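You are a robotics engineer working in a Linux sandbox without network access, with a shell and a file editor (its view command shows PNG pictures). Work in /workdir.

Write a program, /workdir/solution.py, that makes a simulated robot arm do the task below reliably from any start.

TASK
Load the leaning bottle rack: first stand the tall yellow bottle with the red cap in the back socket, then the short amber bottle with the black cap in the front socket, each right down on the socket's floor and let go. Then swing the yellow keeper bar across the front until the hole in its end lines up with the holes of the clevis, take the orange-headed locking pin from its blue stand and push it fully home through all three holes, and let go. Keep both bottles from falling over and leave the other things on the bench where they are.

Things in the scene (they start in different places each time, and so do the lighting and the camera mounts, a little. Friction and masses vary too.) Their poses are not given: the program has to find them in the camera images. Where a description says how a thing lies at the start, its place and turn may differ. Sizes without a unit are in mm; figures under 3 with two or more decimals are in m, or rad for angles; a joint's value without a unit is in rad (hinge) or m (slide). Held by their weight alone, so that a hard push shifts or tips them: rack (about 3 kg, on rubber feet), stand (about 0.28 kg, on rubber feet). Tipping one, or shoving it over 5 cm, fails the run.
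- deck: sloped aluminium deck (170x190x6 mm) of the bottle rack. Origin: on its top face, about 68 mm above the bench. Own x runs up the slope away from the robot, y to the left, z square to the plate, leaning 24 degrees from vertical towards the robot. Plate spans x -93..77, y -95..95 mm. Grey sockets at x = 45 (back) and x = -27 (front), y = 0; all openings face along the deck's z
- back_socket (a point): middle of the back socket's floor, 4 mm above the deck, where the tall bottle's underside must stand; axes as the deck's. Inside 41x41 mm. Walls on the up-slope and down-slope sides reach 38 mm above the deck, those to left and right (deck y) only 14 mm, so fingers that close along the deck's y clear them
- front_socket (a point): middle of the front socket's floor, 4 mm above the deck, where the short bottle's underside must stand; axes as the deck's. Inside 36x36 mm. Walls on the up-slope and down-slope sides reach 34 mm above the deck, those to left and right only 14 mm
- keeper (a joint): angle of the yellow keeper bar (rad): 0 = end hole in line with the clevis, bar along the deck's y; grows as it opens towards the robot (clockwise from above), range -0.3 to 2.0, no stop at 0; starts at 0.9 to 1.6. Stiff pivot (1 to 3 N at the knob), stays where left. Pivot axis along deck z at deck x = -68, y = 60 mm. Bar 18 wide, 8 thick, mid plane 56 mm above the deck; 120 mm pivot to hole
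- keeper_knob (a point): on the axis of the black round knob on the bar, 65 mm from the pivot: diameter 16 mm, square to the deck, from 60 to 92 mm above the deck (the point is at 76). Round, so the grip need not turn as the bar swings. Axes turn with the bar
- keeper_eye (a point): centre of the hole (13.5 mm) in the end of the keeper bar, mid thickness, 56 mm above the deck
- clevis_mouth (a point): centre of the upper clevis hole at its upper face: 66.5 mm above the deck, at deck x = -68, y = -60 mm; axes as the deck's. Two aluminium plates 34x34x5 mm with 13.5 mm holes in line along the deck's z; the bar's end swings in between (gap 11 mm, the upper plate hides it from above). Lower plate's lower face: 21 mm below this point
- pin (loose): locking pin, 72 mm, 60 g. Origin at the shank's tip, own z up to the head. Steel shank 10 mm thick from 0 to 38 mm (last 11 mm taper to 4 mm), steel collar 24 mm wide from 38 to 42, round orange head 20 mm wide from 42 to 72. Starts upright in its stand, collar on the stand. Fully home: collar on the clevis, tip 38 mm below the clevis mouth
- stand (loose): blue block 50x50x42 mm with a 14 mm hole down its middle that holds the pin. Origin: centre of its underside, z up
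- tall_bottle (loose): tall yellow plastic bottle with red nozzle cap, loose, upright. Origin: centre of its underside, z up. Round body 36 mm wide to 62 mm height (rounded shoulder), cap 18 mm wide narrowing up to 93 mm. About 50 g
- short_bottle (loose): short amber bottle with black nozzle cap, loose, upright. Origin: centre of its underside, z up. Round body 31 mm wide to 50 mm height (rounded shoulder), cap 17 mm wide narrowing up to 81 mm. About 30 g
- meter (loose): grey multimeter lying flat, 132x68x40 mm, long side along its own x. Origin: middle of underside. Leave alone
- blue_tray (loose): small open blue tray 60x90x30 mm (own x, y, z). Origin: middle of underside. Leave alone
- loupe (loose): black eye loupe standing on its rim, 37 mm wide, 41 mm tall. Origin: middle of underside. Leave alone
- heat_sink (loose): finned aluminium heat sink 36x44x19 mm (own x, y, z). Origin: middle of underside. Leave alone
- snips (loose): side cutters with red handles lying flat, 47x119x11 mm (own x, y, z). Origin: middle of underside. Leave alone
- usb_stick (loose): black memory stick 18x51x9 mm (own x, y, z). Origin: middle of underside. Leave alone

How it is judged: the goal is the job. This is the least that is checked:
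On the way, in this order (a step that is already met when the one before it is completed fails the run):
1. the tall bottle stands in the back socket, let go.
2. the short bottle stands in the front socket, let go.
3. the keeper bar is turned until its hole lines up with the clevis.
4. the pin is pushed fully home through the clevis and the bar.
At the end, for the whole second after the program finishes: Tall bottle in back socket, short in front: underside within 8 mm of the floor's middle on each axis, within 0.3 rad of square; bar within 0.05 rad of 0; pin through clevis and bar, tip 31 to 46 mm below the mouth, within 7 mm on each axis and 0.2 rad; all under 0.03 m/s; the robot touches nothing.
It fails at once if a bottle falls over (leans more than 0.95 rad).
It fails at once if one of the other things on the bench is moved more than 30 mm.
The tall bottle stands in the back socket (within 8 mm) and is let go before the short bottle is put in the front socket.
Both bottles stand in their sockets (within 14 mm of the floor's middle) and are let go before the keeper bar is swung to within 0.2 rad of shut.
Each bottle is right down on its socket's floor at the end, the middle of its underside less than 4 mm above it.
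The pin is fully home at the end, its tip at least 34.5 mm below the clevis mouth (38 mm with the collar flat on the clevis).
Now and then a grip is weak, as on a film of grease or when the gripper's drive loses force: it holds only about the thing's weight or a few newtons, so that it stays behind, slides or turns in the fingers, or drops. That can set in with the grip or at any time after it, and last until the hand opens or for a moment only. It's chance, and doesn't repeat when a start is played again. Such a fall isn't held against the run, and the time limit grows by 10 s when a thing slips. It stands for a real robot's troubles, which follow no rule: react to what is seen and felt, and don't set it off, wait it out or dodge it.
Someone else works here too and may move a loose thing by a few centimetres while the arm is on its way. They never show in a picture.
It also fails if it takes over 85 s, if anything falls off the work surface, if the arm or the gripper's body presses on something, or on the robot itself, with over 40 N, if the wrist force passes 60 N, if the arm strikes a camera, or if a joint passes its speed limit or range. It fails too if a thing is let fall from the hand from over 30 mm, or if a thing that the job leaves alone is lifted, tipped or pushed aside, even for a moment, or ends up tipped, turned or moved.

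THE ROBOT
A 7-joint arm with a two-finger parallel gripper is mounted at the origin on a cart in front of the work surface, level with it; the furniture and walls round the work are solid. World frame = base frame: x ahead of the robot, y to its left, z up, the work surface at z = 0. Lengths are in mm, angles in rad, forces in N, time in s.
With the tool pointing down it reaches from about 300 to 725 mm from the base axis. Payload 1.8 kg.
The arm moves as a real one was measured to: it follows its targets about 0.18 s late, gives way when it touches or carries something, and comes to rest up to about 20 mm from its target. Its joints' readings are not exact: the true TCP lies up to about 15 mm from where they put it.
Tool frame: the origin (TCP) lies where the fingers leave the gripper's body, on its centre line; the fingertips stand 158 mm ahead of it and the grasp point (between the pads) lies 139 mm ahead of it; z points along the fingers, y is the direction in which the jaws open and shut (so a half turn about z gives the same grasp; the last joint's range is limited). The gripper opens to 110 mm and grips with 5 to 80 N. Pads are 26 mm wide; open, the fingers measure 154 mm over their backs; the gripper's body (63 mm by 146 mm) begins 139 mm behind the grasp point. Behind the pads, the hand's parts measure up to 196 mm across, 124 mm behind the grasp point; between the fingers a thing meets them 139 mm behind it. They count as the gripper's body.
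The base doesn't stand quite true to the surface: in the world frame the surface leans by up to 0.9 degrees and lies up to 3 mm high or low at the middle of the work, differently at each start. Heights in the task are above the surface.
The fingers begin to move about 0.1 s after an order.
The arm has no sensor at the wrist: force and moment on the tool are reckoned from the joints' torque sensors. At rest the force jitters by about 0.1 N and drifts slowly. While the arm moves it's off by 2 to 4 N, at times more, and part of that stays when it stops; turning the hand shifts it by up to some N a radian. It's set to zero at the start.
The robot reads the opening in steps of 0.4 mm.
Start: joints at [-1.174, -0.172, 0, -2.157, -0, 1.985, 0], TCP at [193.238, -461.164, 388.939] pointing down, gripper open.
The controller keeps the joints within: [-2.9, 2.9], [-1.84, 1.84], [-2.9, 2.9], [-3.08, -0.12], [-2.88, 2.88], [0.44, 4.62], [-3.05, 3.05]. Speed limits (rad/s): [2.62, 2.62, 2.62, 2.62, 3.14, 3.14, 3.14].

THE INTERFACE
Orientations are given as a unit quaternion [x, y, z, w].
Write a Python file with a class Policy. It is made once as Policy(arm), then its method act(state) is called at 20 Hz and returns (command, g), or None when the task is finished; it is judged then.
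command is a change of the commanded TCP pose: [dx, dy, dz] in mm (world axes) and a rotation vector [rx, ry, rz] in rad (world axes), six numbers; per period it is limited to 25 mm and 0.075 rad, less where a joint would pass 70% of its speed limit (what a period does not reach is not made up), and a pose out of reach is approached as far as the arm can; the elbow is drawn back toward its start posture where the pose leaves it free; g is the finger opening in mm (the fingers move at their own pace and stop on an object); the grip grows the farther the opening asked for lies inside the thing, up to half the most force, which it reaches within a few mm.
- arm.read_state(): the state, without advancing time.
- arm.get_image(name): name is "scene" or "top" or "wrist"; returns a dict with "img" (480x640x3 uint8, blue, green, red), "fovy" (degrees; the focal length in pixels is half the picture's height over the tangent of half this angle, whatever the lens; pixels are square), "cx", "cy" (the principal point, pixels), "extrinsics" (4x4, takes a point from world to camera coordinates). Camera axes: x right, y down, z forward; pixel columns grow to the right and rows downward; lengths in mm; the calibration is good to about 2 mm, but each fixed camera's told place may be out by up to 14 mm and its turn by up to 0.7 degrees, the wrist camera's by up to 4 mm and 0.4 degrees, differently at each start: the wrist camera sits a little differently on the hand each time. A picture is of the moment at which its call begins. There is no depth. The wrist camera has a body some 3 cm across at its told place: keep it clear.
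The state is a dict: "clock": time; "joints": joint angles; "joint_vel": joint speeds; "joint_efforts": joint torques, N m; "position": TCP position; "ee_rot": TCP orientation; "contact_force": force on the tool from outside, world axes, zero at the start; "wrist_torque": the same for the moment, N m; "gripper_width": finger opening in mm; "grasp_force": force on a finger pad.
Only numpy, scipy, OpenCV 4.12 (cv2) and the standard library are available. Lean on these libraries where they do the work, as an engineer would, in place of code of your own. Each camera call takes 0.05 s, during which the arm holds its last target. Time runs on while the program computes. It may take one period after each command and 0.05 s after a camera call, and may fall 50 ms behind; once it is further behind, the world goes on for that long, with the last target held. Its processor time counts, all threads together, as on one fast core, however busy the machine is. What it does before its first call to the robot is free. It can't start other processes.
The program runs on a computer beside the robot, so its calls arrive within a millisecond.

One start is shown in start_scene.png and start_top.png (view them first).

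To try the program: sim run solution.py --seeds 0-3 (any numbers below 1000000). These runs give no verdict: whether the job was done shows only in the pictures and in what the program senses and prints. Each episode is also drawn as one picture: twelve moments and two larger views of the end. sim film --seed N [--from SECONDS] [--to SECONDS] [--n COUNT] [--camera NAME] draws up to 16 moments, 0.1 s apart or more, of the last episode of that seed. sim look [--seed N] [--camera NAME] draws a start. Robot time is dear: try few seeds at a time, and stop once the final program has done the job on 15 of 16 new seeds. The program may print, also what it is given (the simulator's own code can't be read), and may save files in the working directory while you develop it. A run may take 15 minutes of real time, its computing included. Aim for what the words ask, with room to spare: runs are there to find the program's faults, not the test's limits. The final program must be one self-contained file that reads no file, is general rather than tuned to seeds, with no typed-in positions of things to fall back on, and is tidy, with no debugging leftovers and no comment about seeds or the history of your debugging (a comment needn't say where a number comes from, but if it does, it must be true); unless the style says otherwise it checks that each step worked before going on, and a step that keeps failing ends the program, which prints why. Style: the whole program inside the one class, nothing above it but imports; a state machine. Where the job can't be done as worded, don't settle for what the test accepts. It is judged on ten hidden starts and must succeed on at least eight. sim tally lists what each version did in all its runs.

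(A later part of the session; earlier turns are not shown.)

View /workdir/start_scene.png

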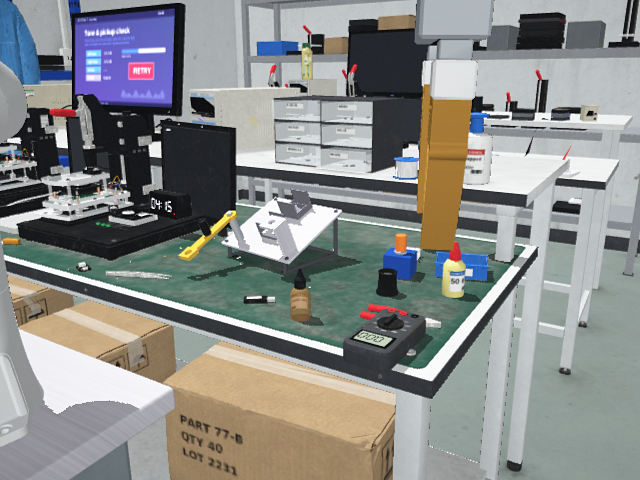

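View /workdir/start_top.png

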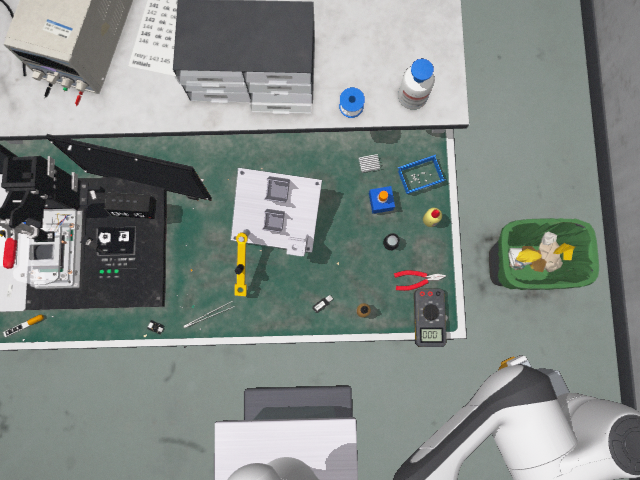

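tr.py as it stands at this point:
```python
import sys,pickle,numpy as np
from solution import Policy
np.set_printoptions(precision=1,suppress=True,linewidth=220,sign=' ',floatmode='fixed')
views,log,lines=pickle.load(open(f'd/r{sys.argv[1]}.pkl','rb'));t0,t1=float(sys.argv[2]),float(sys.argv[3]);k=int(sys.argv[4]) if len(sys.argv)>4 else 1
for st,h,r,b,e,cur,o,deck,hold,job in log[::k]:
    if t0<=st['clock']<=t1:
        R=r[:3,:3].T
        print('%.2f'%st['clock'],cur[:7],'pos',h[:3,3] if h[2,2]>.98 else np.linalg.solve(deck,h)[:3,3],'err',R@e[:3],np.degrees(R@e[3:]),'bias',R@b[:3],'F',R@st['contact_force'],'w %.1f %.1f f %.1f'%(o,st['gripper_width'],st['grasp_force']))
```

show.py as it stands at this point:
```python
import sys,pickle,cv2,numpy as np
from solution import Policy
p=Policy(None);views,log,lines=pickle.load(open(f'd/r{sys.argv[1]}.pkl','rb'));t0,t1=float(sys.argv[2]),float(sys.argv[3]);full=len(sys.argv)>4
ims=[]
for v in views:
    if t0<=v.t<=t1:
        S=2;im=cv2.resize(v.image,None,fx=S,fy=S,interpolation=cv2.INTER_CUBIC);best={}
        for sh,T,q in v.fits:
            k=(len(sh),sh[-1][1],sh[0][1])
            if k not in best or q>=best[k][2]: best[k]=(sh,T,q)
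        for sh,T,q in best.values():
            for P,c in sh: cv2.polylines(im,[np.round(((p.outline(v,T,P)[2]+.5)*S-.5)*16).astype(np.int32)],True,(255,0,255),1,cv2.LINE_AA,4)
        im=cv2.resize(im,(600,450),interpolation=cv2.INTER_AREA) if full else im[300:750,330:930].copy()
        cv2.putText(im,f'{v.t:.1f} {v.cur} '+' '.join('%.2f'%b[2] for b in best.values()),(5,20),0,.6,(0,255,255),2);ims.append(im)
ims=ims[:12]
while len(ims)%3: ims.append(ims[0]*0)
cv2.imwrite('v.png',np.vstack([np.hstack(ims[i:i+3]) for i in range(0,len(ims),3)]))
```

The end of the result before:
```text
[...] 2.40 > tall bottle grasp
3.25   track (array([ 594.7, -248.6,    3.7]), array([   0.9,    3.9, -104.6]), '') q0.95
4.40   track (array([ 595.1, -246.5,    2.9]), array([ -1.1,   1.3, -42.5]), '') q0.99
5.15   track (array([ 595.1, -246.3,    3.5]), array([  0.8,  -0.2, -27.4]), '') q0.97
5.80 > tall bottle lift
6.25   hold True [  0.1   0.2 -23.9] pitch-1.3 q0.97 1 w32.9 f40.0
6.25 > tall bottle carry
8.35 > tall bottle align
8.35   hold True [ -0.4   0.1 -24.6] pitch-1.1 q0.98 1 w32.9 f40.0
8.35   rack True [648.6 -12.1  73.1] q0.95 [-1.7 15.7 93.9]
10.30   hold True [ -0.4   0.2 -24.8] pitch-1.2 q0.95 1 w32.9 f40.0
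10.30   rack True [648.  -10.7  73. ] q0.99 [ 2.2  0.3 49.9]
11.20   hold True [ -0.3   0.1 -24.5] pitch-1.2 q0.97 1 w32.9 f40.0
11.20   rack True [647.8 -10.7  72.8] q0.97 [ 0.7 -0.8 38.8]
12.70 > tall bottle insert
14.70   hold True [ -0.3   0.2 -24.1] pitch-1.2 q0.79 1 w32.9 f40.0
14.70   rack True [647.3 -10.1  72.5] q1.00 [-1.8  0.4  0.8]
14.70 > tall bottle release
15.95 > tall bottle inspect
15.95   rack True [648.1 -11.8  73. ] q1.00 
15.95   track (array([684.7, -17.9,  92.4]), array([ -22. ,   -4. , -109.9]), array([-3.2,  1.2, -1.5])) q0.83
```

```bash
cd /workdir; python3 tr.py 0511 2.2 6.6 2; python3 tr.py 0511 8.2 16 2; python3 show.py 0511 2 17
```

View /workdir/v.png

```text
2.25 approac pos [ 596.4 -231.4  137.3] err [ 5.4 -5.1  3.3] [-1.0  0.5 -0.7] bias [ 3.2  1.0 -0.4] F [-4.0 -2.4 -0.7] w 100.0 100.2 f 0.0
2.35 approac pos [ 603.0 -230.7  135.3] err [ 2.2 -7.1  4.7] [-1.1  0.6 -0.7] bias [ 4.0 -0.9  0.8] F [-2.9 -2.1 -2.2] w 100.0 100.2 f 0.0
2.50 grasp pos [ 604.6 -234.8  135.4] err [-1.8 -5.1  4.6] [-0.8  0.6 -0.5] bias [ 3.8 -2.9  2.3] F [-2.8 -2.4 -2.9] w 100.0 100.2 f 0.0
2.60 grasp pos [ 603.6 -237.9  136.9] err [-3.1 -2.6  2.1] [-0.6  0.6 -0.2] bias [ 3.0 -3.8  3.2] F [-2.5 -1.6 -1.3] w 100.0 100.2 f 0.0
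2.70 grasp pos [ 602.1 -241.2  136.3] err [-3.7 -0.4 -0.7] [-0.4  0.5  0.0] bias [ 2.2 -4.0  3.4] F [-2.7 -2.0 -0.9] w 100.0 100.2 f 0.0
2.80 grasp pos [ 598.9 -244.8  131.1] err [-2.0 -0.0 -7.4] [-0.0  0.2  0.4] bias [ 2.0 -4.0  3.1] F [-2.6 -2.3 -0.1] w 100.0 100.2 f 0.0
2.90 grasp pos [ 594.4 -248.0  122.1] err [ 0.7  1.2 -9.7] [ 0.3 -0.5  0.8] bias [ 2.0 -4.0  2.2] F [-2.2 -1.8 -0.6] w 100.0 100.2 f 0.0
3.00 grasp pos [ 590.8 -249.8  113.9] err [ 2.6  3.8 -4.8] [ 0.7 -1.1  1.0] bias [ 2.7 -3.1  0.5] F [-2.7 -1.6 -1.7] w 100.0 100.2 f 0.0
3.10 grasp pos [ 590.0 -250.6  109.4] err [ 2.7  4.9 -0.3] [ 0.9 -1.3  1.1] bias [ 3.5 -1.5  0.1] F [-1.9 -0.7 -1.8] w 100.0 100.2 f 0.0
3.20 grasp pos [ 591.9 -250.8  108.2] err [ 1.1  3.7  0.9] [ 0.8 -1.1  1.0] bias [ 4.0 -0.2  0.4] F [-2.0 -2.1 -1.6] w 100.0 100.2 f 0.0
3.35 grasp pos [ 596.7 -250.7  108.9] err [-2.3  0.3  0.2] [ 0.7 -0.4  0.7] bias [ 3.7  0.3  0.5] F [-3.0 -2.8 -0.5] w 58.0 100.2 f 0.0
3.45 grasp pos [ 598.8 -250.7  108.9] err [-3.8 -1.2 -0.9] [ 0.6 -0.0  0.5] bias [ 2.7  0.0  0.4] F [-4.0 -3.4  0.2] w 58.0 90.7 f 0.0
3.55 grasp pos [ 600.0 -251.3  106.0] err [-5.1 -1.6 -1.7] [ 0.5  0.4  0.2] bias [ 1.7 -0.3  0.2] F [-4.9 -2.5  0.4] w 58.0 63.5 f 0.0
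3.65 grasp pos [ 599.1 -251.7   96.6] err [-5.0 -0.7 -7.0] [ 0.4  0.7  0.0] bias [ 1.4 -0.4 -0.1] F [-3.2 -2.4 -0.4] w 58.0 58.6 f 0.0
3.75 grasp pos [ 596.8 -251.2   80.5] err [-3.4  0.6 -9.8] [ 0.3  0.8 -0.1] bias [ 1.3 -0.3 -0.4] F [-4.1 -2.3 -1.9] w 58.0 58.2 f 0.0
3.85 grasp pos [ 594.3 -250.1   62.4] err [-1.1  1.7 -7.0] [ 0.3  0.5 -0.1] bias [ 1.2 -0.2 -0.9] F [-3.1 -3.9 -0.5] w 58.0 57.8 f 0.0
3.95 grasp pos [ 592.5 -249.3   49.2] err [ 0.7  2.4  0.7] [ 0.4  0.2 -0.2] bias [ 1.3  0.3 -1.1] F [-4.3 -3.2 -1.9] w 58.0 57.8 f 0.0
4.05 grasp pos [ 592.0 -249.3   43.8] err [ 1.1  2.7  6.0] [ 0.5  0.1 -0.2] bias [ 1.6  1.2  0.5] F [-4.7 -1.7 -1.4] w 58.0 57.8 f 0.0
4.15 grasp pos [ 592.2 -249.1   43.4] err [ 1.0  2.4  6.3] [ 0.5  0.1 -0.2] bias [ 1.9  2.0  2.5] F [-4.6 -1.3 -0.1] w 58.0 57.8 f 0.0
4.25 grasp pos [ 593.0 -248.5   43.8] err [ 0.9  1.4  6.0] [ 0.3  0.1 -0.2] bias [ 2.2  2.5  4.4] F [-3.5 -1.1 -0.4] w 58.0 57.8 f 0.0
4.35 grasp pos [ 594.2 -248.1   44.7] err [ 0.3  0.4  5.0] [ 0.1  0.1 -0.1] bias [ 2.4  2.7  6.1] F [-3.8 -2.4 -2.6] w 58.0 57.8 f 0.0
4.50 grasp pos [ 596.2 -248.4   47.2] err [-1.3 -0.9  2.5] [-0.1  0.3 -0.0] bias [ 2.2  2.6  7.2] F [-2.9 -2.5 -1.2] w 58.0 57.8 f 0.0
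4.60 grasp pos [ 596.9 -248.7   48.5] err [-2.1 -1.1  0.1] [-0.2  0.4 -0.0] bias [ 1.6  2.3  7.5] F [-3.1 -2.6 -0.5] w 58.0 57.8 f 0.0
4.70 grasp pos [ 596.8 -248.6   48.2] err [-2.2 -0.8 -3.0] [-0.2  0.4  0.0] bias [ 1.1  2.0  7.3] F [-3.6 -2.8 -0.3] w 58.0 57.8 f 0.0
4.80 grasp pos [ 595.9 -247.9   45.5] err [ -1.8   0.1 -11.4] [-0.0  0.2  0.0] bias [ 0.9  2.0  6.5] F [-3.6 -3.0 -0.7] w 58.0 57.8 f 0.0
4.90 grasp pos [ 595.1 -246.7   40.4] err [ -0.8   0.3 -13.0] [ 0.0  0.1 -0.0] bias [ 0.7  2.1  3.8] F [-3.4 -2.6 -1.2] w 58.0 57.8 f 0.0
5.00 grasp pos [ 594.6 -245.8   35.6] err [ 0.1  0.1 -8.7] [ 0.1 -0.1 -0.0] bias [ 0.7  2.1  0.6] F [-3.8 -3.2 -1.9] w 58.0 57.8 f 0.0
5.10 grasp pos [ 594.6 -245.6   32.2] err [ 0.2 -0.1 -5.3] [ 0.1 -0.1  0.0] bias [ 0.8  2.1 -1.4] F [-3.3 -3.1 -0.5] w 58.0 57.8 f 0.0
5.25 grasp pos [ 594.9 -245.8   28.4] err [-0.1 -0.1 -1.5] [ 0.0 -0.1  0.0] bias [ 0.8  2.1 -2.0] F [-2.9 -4.0 -0.0] w 39.0 57.8 f 0.0
5.35 grasp pos [ 594.8 -245.9   26.8] err [-0.2  0.1  0.4] [ 0.0 -0.1  0.0] bias [ 0.8  2.1 -2.0] F [-3.3 -2.9 -0.6] w 39.0 57.8 f 0.0
5.45 grasp pos [ 594.8 -245.9   26.4] err [-0.2  0.2  1.1] [ 0.0 -0.1  0.0] bias [ 0.8  2.1 -2.0] F [-3.0 -3.1 -0.3] w 39.0 42.7 f 0.0
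5.55 grasp pos [ 595.0 -245.9   26.3] err [-0.3  0.1  1.1] [ 0.0 -0.1  0.0] bias [ 0.8  2.1 -2.0] F [-2.9 -3.0 -0.3] w 39.0 39.3 f 0.0
5.65 grasp pos [ 595.0 -245.8   26.3] err [-0.3 -0.0  1.2] [ 0.0 -0.1  0.0] bias [ 0.8  2.1 -2.0] F [-3.0 -3.2 -0.3] w 28.0 38.9 f 0.0
5.75 grasp pos [ 595.0 -245.8   26.2] err [-0.3 -0.1  1.2] [ 0.0 -0.1  0.0] bias [ 0.8  2.1 -2.0] F [-2.8 -3.2  0.3] w 28.0 32.9 f 37.3
5.85 lift pos [ 595.0 -245.8   26.2] err [-0.3 -0.1  1.3] [ 0.0 -0.1  0.0] bias [ 0.7  2.1 -1.6] F [-3.3 -3.2  1.4] w 28.0 32.9 f 40.0
5.95 lift pos [ 595.1 -245.8   26.2] err [-0.3 -0.1  1.3] [ 0.0 -0.1  0.0] bias [ 0.6  2.1 -1.2] F [-3.0 -3.3  1.1] w 28.0 32.9 f 40.0
6.05 lift pos [ 595.3 -245.8   26.6] err [-0.4 -0.2  5.2] [-0.0 -0.1  0.0] bias [ 0.6  2.0 -0.5] F [-3.1 -3.1 -1.4] w 28.0 32.9 f 40.0
6.15 lift pos [ 596.2 -246.0   28.6] err [-1.2 -0.7 11.3] [-0.1  0.1  0.0] bias [ 0.4  1.9  1.0] F [-3.2 -1.9 -1.9] w 28.0 32.9 f 40.0
6.25 carry pos [ 597.5 -246.5   31.6] err [-2.5 -1.2  9.9] [-0.2  0.3  0.0] bias [-0.3  1.6  4.3] F [-2.5 -2.4 -2.4] w 28.0 32.9 f 40.0
6.40 carry pos [ 599.2 -247.2   35.6] err [-4.2 -1.9  5.9] [-0.3  0.7  0.0] bias [-1.6  1.0  6.4] F [-2.5 -1.8 -1.6] w 28.0 32.9 f 40.0
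6.50 carry pos [ 600.3 -247.7   38.3] err [-5.3 -2.4  4.3] [-0.4  0.9  0.0] bias [-3.1  0.3  7.8] F [-3.0 -2.6 -1.5] w 28.0 32.9 f 40.0
6.60 carry pos [ 599.9 -247.7   43.7] err [-5.0 -2.1  5.9] [-0.4  0.9  0.0] bias [-3.8  0.0  8.5] F [-2.7 -2.5 -2.5] w 28.0 32.9 f 40.0
8.20 carry pos [  45.0    5.7  127.9] err [ 0.4 -9.1 -4.3] [-1.2 -1.4  1.2] bias [-1.8  0.7  9.4] F [-7.3 -2.8  0.1] w 28.0 32.9 f 40.0
8.30 carry pos [  43.9    8.1  128.4] err [ 1.7 -8.5 -4.4] [-1.1 -1.2  0.9] bias [-1.4 -1.7  8.2] F [-7.8 -3.6  0.9] w 28.0 32.9 f 40.0
8.45 align pos [  45.8   12.5  121.6] err [ 1.1 -5.5 -3.5] [-0.8 -0.8  0.4] bias [-0.9 -3.9  6.9] F [-7.4 -3.0  0.7] w 28.0 32.9 f 40.0
8.55 align pos [  46.4    9.3  120.3] err [ 0.4 -2.5 -3.3] [-0.5 -0.6  0.2] bias [-0.7 -4.8  6.0] F [-7.3 -1.9  0.0] w 28.0 32.9 f 40.0
8.65 align pos [  47.5    5.4  117.8] err [-0.8  0.8 -4.2] [-0.2 -0.0 -0.3] bias [-0.7 -4.9  5.3] F [-7.3 -3.0  0.9] w 28.0 32.9 f 40.0
8.75 align pos [  47.6    0.6  111.2] err [ -1.0   3.1 -10.1] [ 0.1  0.4 -0.8] bias [-0.8 -4.7  4.7] F [-7.0 -1.9 -0.5] w 28.0 32.9 f 40.0
8.85 align pos [ 45.6  -3.7 100.1] err [  0.7   4.7 -12.6] [ 0.2  0.5 -1.2] bias [-0.8 -4.4  3.9] F [-7.7 -2.8  0.1] w 28.0 32.9 f 40.0
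8.95 align pos [42.4 -6.3 89.0] err [ 3.6  6.1 -8.0] [ 0.2  0.2 -1.3] bias [-0.1 -3.2  2.0] F [-8.9 -5.3 -0.6] w 28.0 32.9 f 40.0
9.05 align pos [40.2 -6.6 82.0] err [ 5.7  6.4 -1.3] [ 0.1 -0.0 -1.4] bias [ 1.6 -1.1  1.1] F [-9.0 -5.2 -1.5] w 28.0 32.9 f 40.0
9.15 align pos [39.1 -5.4 79.2] err [ 6.8  5.1  1.5] [ 0.0 -0.1 -1.3] bias [ 3.7  0.6  1.4] F [-8.0 -4.1 -0.9] w 28.0 32.9 f 40.0
9.25 align pos [38.8 -3.1 79.1] err [ 7.0  2.9  1.6] [-0.0 -0.1 -1.0] bias [ 5.9  1.8  2.0] F [-7.7 -4.4  0.1] w 28.0 32.9 f 40.0
9.35 align pos [40.3 -0.5 80.1] err [ 5.5  0.3  0.6] [-0.1  0.1 -0.6] bias [ 7.9  2.1  2.2] F [-6.5 -3.0 -1.3] w 28.0 32.9 f 40.0
9.45 align pos [ 43.0   1.6  81.6] err [ 2.9 -1.9 -1.0] [-0.2  0.3 -0.3] bias [ 9.0  1.6  2.1] F [-8.4 -3.6 -1.0] w 28.0 32.9 f 40.0
9.55 align pos [ 45.9   2.6  82.9] err [ 0.0 -2.8 -2.3] [-0.2  0.6 -0.1] bias [ 9.2  0.8  1.4] F [-7.7 -3.8 -1.6] w 28.0 32.9 f 40.0
9.65 align pos [ 48.2   2.3  83.3] err [-2.3 -2.6 -2.8] [-0.3  0.7  0.1] bias [ 8.7 -0.1  0.6] F [-7.9 -4.7 -0.8] w 28.0 32.9 f 40.0
9.75 align pos [ 49.5   1.4  82.8] err [-3.6 -1.7 -2.3] [-0.2  0.8  0.2] bias [ 7.6 -0.7 -0.2] F [-7.5 -5.1 -1.2] w 28.0 32.9 f 40.0
9.85 align pos [ 49.9   0.5  81.6] err [-3.9 -0.7 -1.1] [-0.2  0.7  0.2] bias [ 6.4 -1.0 -0.7] F [-6.4 -4.4 -0.4] w 28.0 32.9 f 40.0
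9.95 align pos [49.5 -0.1 80.2] err [-3.6 -0.1  0.3] [-0.2  0.6  0.3] bias [ 5.2 -1.1 -0.7] F [-6.4 -5.0  0.5] w 28.0 32.9 f 40.0
10.05 align pos [48.8 -0.2 79.1] err [-3.0 -0.1  1.4] [-0.1  0.5  0.3] bias [ 4.2 -1.1 -0.3] F [-7.6 -4.5  0.4] w 28.0 32.9 f 40.0
10.15 align pos [ 48.3   0.1  78.5] err [-2.4 -0.4  2.1] [-0.1  0.4  0.3] bias [ 3.4 -1.2  0.3] F [-6.4 -3.5  0.5] w 28.0 32.9 f 40.0
10.25 align pos [ 48.0   0.6  78.4] err [-2.1 -0.8  2.2] [-0.1  0.4  0.2] bias [ 2.7 -1.4  1.0] F [-6.5 -4.0  0.1] w 28.0 32.9 f 40.0
10.40 align pos [ 47.2   0.3  78.6] err [-1.4 -1.1  2.2] [-0.1  0.2  0.2] bias [ 2.1 -1.7  1.7] F [-6.5 -3.8  0.1] w 28.0 32.9 f 40.0
10.50 align pos [ 46.8   0.2  78.6] err [-1.0 -1.0  1.2] [-0.0  0.2  0.1] bias [ 1.8 -2.1  2.2] F [-6.7 -3.3  0.0] w 28.0 32.9 f 40.0
10.60 align pos [46.1 -0.6 77.8] err [-0.2 -0.0 -0.8] [ 0.2  0.2  0.2] bias [ 1.7 -2.2  2.3] F [-6.6 -3.3  0.5] w 28.0 32.9 f 40.0
10.70 align pos [45.6 -1.7 75.0] err [ 0.5  1.4 -4.9] [ 0.4  0.4  0.3] bias [ 1.7 -2.0  1.6] F [-6.0 -3.0  0.3] w 28.0 32.9 f 40.0
10.80 align pos [45.2 -2.6 71.7] err [ 0.8  2.3 -3.0] [ 0.5  0.2  0.4] bias [ 2.0 -1.3  0.5] F [-7.0 -3.1  0.4] w 28.0 32.9 f 40.0
10.90 align pos [45.1 -2.9 69.3] err [ 0.8  2.6 -0.6] [ 0.6  0.1  0.4] bias [ 2.2 -0.5  0.1] F [-7.2 -2.6  0.4] w 28.0 32.9 f 40.0
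11.00 align pos [45.5 -2.7 67.9] err [ 0.5  2.4  0.9] [ 0.6  0.0  0.4] bias [ 2.4  0.3  0.3] F [-7.5 -2.5 -1.0] w 28.0 32.9 f 40.0
11.10 align pos [45.9 -1.9 67.3] err [ 0.0  1.6  1.5] [ 0.5 -0.0  0.4] bias [ 2.4  0.9  0.7] F [-8.0 -3.5 -1.1] w 28.0 32.9 f 40.0
11.20 align pos [46.6 -1.0 67.3] err [-0.4  0.6  1.4] [ 0.3 -0.0  0.3] bias [ 2.4  1.2  1.2] F [-8.6 -3.5 -1.5] w 28.0 32.9 f 40.0
11.35 align pos [47.1 -0.1 67.6] err [-0.9 -0.3  1.1] [ 0.1 -0.0  0.2] bias [ 2.1  1.1  1.6] F [-9.6 -3.8 -1.2] w 28.0 32.9 f 40.0
11.45 align pos [47.1 -0.0 67.6] err [-1.1 -0.2  0.1] [ 0.1 -0.1  0.1] bias [ 1.8  1.0  1.6] F [-9.5 -3.9 -1.3] w 28.0 32.9 f 40.0
11.55 align pos [ 47.1   0.0  67.6] err [-1.2 -0.3 -0.2] [ 0.1 -0.1  0.0] bias [ 1.4  0.9  1.6] F [-9.4 -3.6 -1.4] w 28.0 32.9 f 40.0
11.65 align pos [ 47.0   0.0  67.6] err [-1.2 -0.3 -0.2] [ 0.0 -0.1 -0.0] bias [ 1.0  0.8  1.5] F [-9.4 -3.6 -1.2] w 28.0 32.9 f 40.0
11.75 align pos [47.0 -0.1 67.6] err [-1.2 -0.2 -0.2] [ 0.0 -0.1 -0.0] bias [ 0.6  0.8  1.5] F [-9.1 -3.8 -1.4] w 28.0 32.9 f 40.0
11.85 align pos [47.1 -0.2 67.6] err [-1.2 -0.1 -0.2] [ 0.1 -0.1 -0.0] bias [ 0.2  0.7  1.4] F [-9.0 -3.7 -1.6] w 28.0 32.9 f 40.0
11.95 align pos [47.1 -0.2 67.6] err [-1.2 -0.0 -0.2] [ 0.1 -0.1 -0.0] bias [-0.2  0.7  1.4] F [-8.7 -3.5 -1.8] w 28.0 32.9 f 40.0
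12.05 align pos [47.1 -0.3 67.6] err [-1.2  0.0 -0.1] [ 0.1 -0.1 -0.0] bias [-0.6  0.7  1.3] F [-8.8 -3.7 -1.8] w 28.0 32.9 f 40.0
12.15 align pos [47.1 -0.3 67.6] err [-1.2  0.0 -0.1] [ 0.1 -0.1 -0.0] bias [-1.0  0.7  1.3] F [-8.7 -3.6 -1.8] w 28.0 32.9 f 40.0
12.25 align pos [47.0 -0.3 67.6] err [-1.2 -0.0 -0.1] [ 0.1 -0.1 -0.0] bias [-1.4  0.7  1.2] F [-8.8 -3.5 -1.8] w 28.0 32.9 f 40.0
12.35 align pos [47.0 -0.2 67.6] err [-1.2 -0.0 -0.1] [ 0.1 -0.1 -0.0] bias [-1.8  0.7  1.2] F [-8.9 -3.4 -1.7] w 28.0 32.9 f 40.0
12.45 align pos [47.0 -0.2 67.6] err [-1.2 -0.0 -0.1] [ 0.1 -0.1  0.0] bias [-2.1  0.7  1.2] F [-9.0 -3.4 -1.7] w 28.0 32.9 f 40.0
12.55 align pos [47.0 -0.2 67.6] err [-1.2 -0.1 -0.1] [ 0.1 -0.1  0.0] bias [-2.5  0.7  1.1] F [-8.7 -3.4 -1.6] w 28.0 32.9 f 40.0
12.65 align pos [46.8 -0.2 67.5] err [-1.0 -0.0 -0.0] [ 0.1 -0.2  0.0] bias [-2.9  0.7  1.1] F [-8.6 -3.2 -1.7] w 28.0 32.9 f 40.0
12.75 insert pos [46.3 -0.3 67.2] err [-0.5  0.1  0.2] [ 0.1 -0.2  0.0] bias [-3.1  0.7  1.1] F [-8.4 -2.8 -1.2] w 28.0 32.9 f 40.0
12.85 insert pos [45.6 -0.5 66.9] err [ 0.2  0.2  0.6] [ 0.1 -0.3 -0.0] bias [-3.0  0.7  1.1] F [-7.6 -2.7 -1.3] w 28.0 32.9 f 40.0
12.95 insert pos [44.7 -0.7 66.3] err [ 1.1  0.4 -0.6] [ 0.1 -0.3 -0.0] bias [-2.8  0.8  1.1] F [-7.1 -3.7 -1.2] w 28.0 32.9 f 40.0
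13.05 insert pos [43.8 -0.9 65.3] err [ 2.1  0.6 -1.5] [ 0.2 -0.5 -0.0] bias [-2.2  1.0  1.1] F [-6.3 -3.4 -1.1] w 28.0 32.9 f 40.0
13.15 insert pos [42.5 -1.2 63.7] err [ 3.4  0.9 -1.8] [ 0.2 -0.6 -0.0] bias [-1.3  1.3  1.1] F [-6.4 -3.0 -0.9] w 28.0 32.9 f 40.0
13.25 insert pos [41.0 -1.4 61.8] err [ 4.9  1.2 -1.9] [ 0.2 -0.8 -0.0] bias [-0.0  1.6  1.1] F [-7.5 -4.0  0.4] w 28.0 32.9 f 40.0
13.35 insert pos [41.9 -1.2 61.0] err [ 4.0  0.9 -3.1] [ 0.2 -0.6  0.0] bias [ 1.2  1.9  1.2] F [-7.5 -4.6  1.5] w 28.0 32.9 f 40.0
13.45 insert pos [42.4 -1.1 60.4] err [ 3.5  0.9 -4.6] [ 0.1 -0.5  0.0] bias [ 2.2  2.1  1.2] F [-8.4 -3.8  2.3] w 28.0 32.9 f 40.0
13.55 insert pos [42.9 -1.1 59.5] err [ 3.1  0.8 -5.7] [ 0.1 -0.5  0.0] bias [ 3.1  2.4  1.2] F [-8.1 -3.3  0.7] w 28.0 32.9 f 40.0
13.65 insert pos [43.1 -1.0 57.3] err [ 2.8  0.7 -5.5] [ 0.1 -0.5  0.0] bias [ 4.0  2.6  1.2] F [-7.7 -5.1 -0.5] w 28.0 32.9 f 40.0
13.75 insert pos [43.2 -0.8 54.3] err [ 2.7  0.5 -5.0] [ 0.1 -0.6  0.0] bias [ 4.4  2.7  1.2] F [-5.9 -3.6 -1.2] w 28.0 32.9 f 40.0
13.85 insert pos [43.2 -0.5 50.6] err [ 2.7  0.2 -4.8] [ 0.1 -0.7  0.1] bias [ 4.4  2.7  1.2] F [-6.6 -3.0  0.8] w 28.0 32.9 f 40.0
13.95 insert pos [43.3 -0.2 46.6] err [ 2.7 -0.1 -4.3] [ 0.0 -0.7  0.1] bias [ 4.4  2.7  1.2] F [-8.8 -2.9  1.1] w 28.0 32.9 f 40.0
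14.05 insert pos [43.2 -0.0 42.7] err [ 2.7 -0.3 -3.9] [-0.0 -0.8  0.1] bias [ 4.4  2.7  1.2] F [-7.6 -1.9  0.2] w 28.0 32.9 f 40.0
14.15 insert pos [ 43.2   0.1  39.0] err [ 2.7 -0.4 -3.7] [-0.0 -0.8  0.1] bias [ 4.4  2.7  1.2] F [-7.6 -2.3 -0.0] w 28.0 32.9 f 40.0
14.25 insert pos [ 43.2   0.2  35.5] err [ 2.7 -0.5 -3.7] [-0.1 -0.8  0.1] bias [ 4.4  2.7  1.2] F [-7.2 -2.7  0.5] w 28.0 32.9 f 40.0
14.35 insert pos [ 43.2   0.3  32.7] err [ 2.7 -0.5 -3.1] [-0.1 -0.8  0.1] bias [ 4.4  2.7  1.2] F [-7.3 -3.0 -0.3] w 28.0 32.9 f 40.0
14.45 insert pos [ 43.2   0.3  30.4] err [ 2.7 -0.6 -2.8] [-0.1 -0.8  0.1] bias [ 4.4  2.7  1.2] F [-6.9 -4.0 -0.1] w 28.0 32.9 f 40.0
14.55 insert pos [ 43.2   0.4  28.8] err [ 2.7 -0.7 -3.2] [-0.1 -0.8  0.1] bias [ 4.4  2.7  1.2] F [-9.9 -5.0  9.2] w 28.0 32.9 f 40.0
14.65 insert pos [ 43.7   0.5  29.0] err [ 2.3 -0.8 -5.4] [-0.1 -0.8  0.1] bias [ 4.4  2.7  1.2] F [-8.1 -4.4  2.4] w 28.0 32.9 f 40.0
14.80 release pos [44.4 -0.0 28.9] err [ 2.3 -0.9 -6.7] [-0.1 -0.8  0.1] bias [ 4.4  2.7  1.2] F [-8.1 -4.3  2.7] w 28.0 32.9 f 40.0
14.90 release pos [ 44.5   0.0  29.0] err [ 2.2 -0.9 -5.7] [-0.1 -0.8  0.1] bias [ 4.4  2.7  1.2] F [-8.2 -4.5  2.5] w 48.0 32.9 f 40.0
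15.00 release pos [ 44.6   0.1  29.0] err [ 2.0 -0.9 -3.6] [-0.0 -0.8  0.1] bias [ 4.4  2.7  1.2] F [-8.1 -4.2  1.1] w 48.0 32.9 f 40.0
15.10 release pos [ 44.6   0.1  29.0] err [ 2.0 -0.9 -2.1] [-0.0 -0.8  0.0] bias [ 4.4  2.7  1.2] F [-7.4 -4.1 -0.0] w 48.0 45.4 f 0.0
15.20 release pos [ 44.6   0.1  29.0] err [ 2.0 -0.9 -2.0] [-0.0 -0.8  0.0] bias [ 4.7  2.5  0.9] F [-7.5 -4.4  0.1] w 48.0 47.6 f 0.0
15.30 release pos [44.6 -0.0 29.0] err [ 2.0 -0.8 -2.0] [-0.0 -0.8  0.0] bias [ 5.3  2.3  0.3] F [-7.3 -4.5 -0.1] w 48.0 48.0 f 0.0
15.40 release pos [ 45.0   0.0  29.2] err [ 1.6 -0.8 -1.1] [-0.0 -0.7  0.0] bias [ 5.8  2.0 -0.2] F [-7.9 -4.6 -0.6] w 48.0 48.0 f 0.0
15.50 release pos [ 47.3   0.8  31.5] err [-1.2 -1.5  6.7] [-0.1 -0.4  0.0] bias [ 5.8  1.9  0.1] F [-9.1 -4.6 -1.6] w 48.0 48.0 f 0.0
15.60 release pos [ 53.4   2.3  40.7] err [-8.0 -2.7 16.8] [-0.2  0.4 -0.0] bias [ 5.6  1.9  0.6] F [-6.8 -3.3 -2.8] w 48.0 48.0 f 0.0
15.70 release pos [ 58.0   2.8  58.3] err [-13.4  -3.0  22.4] [-0.2  0.8 -0.0] bias [ 5.3  1.8  1.2] F [-6.2 -1.5 -1.2] w 48.0 48.0 f 0.0
15.80 release pos [ 62.2   2.9  81.8] err [-17.9  -2.9  19.9] [-0.0  1.0 -0.0] bias [ 4.7  1.7  1.9] F [-7.9 -2.8 -1.6] w 48.0 48.0 f 0.0
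15.90 release pos [  65.5    2.9  103.9] err [-21.2  -2.8  10.7] [ 0.0  1.3  0.0] bias [ 2.8  1.4  3.1] F [-7.3 -2.1  0.6] w 48.0 48.0 f 0.0
```

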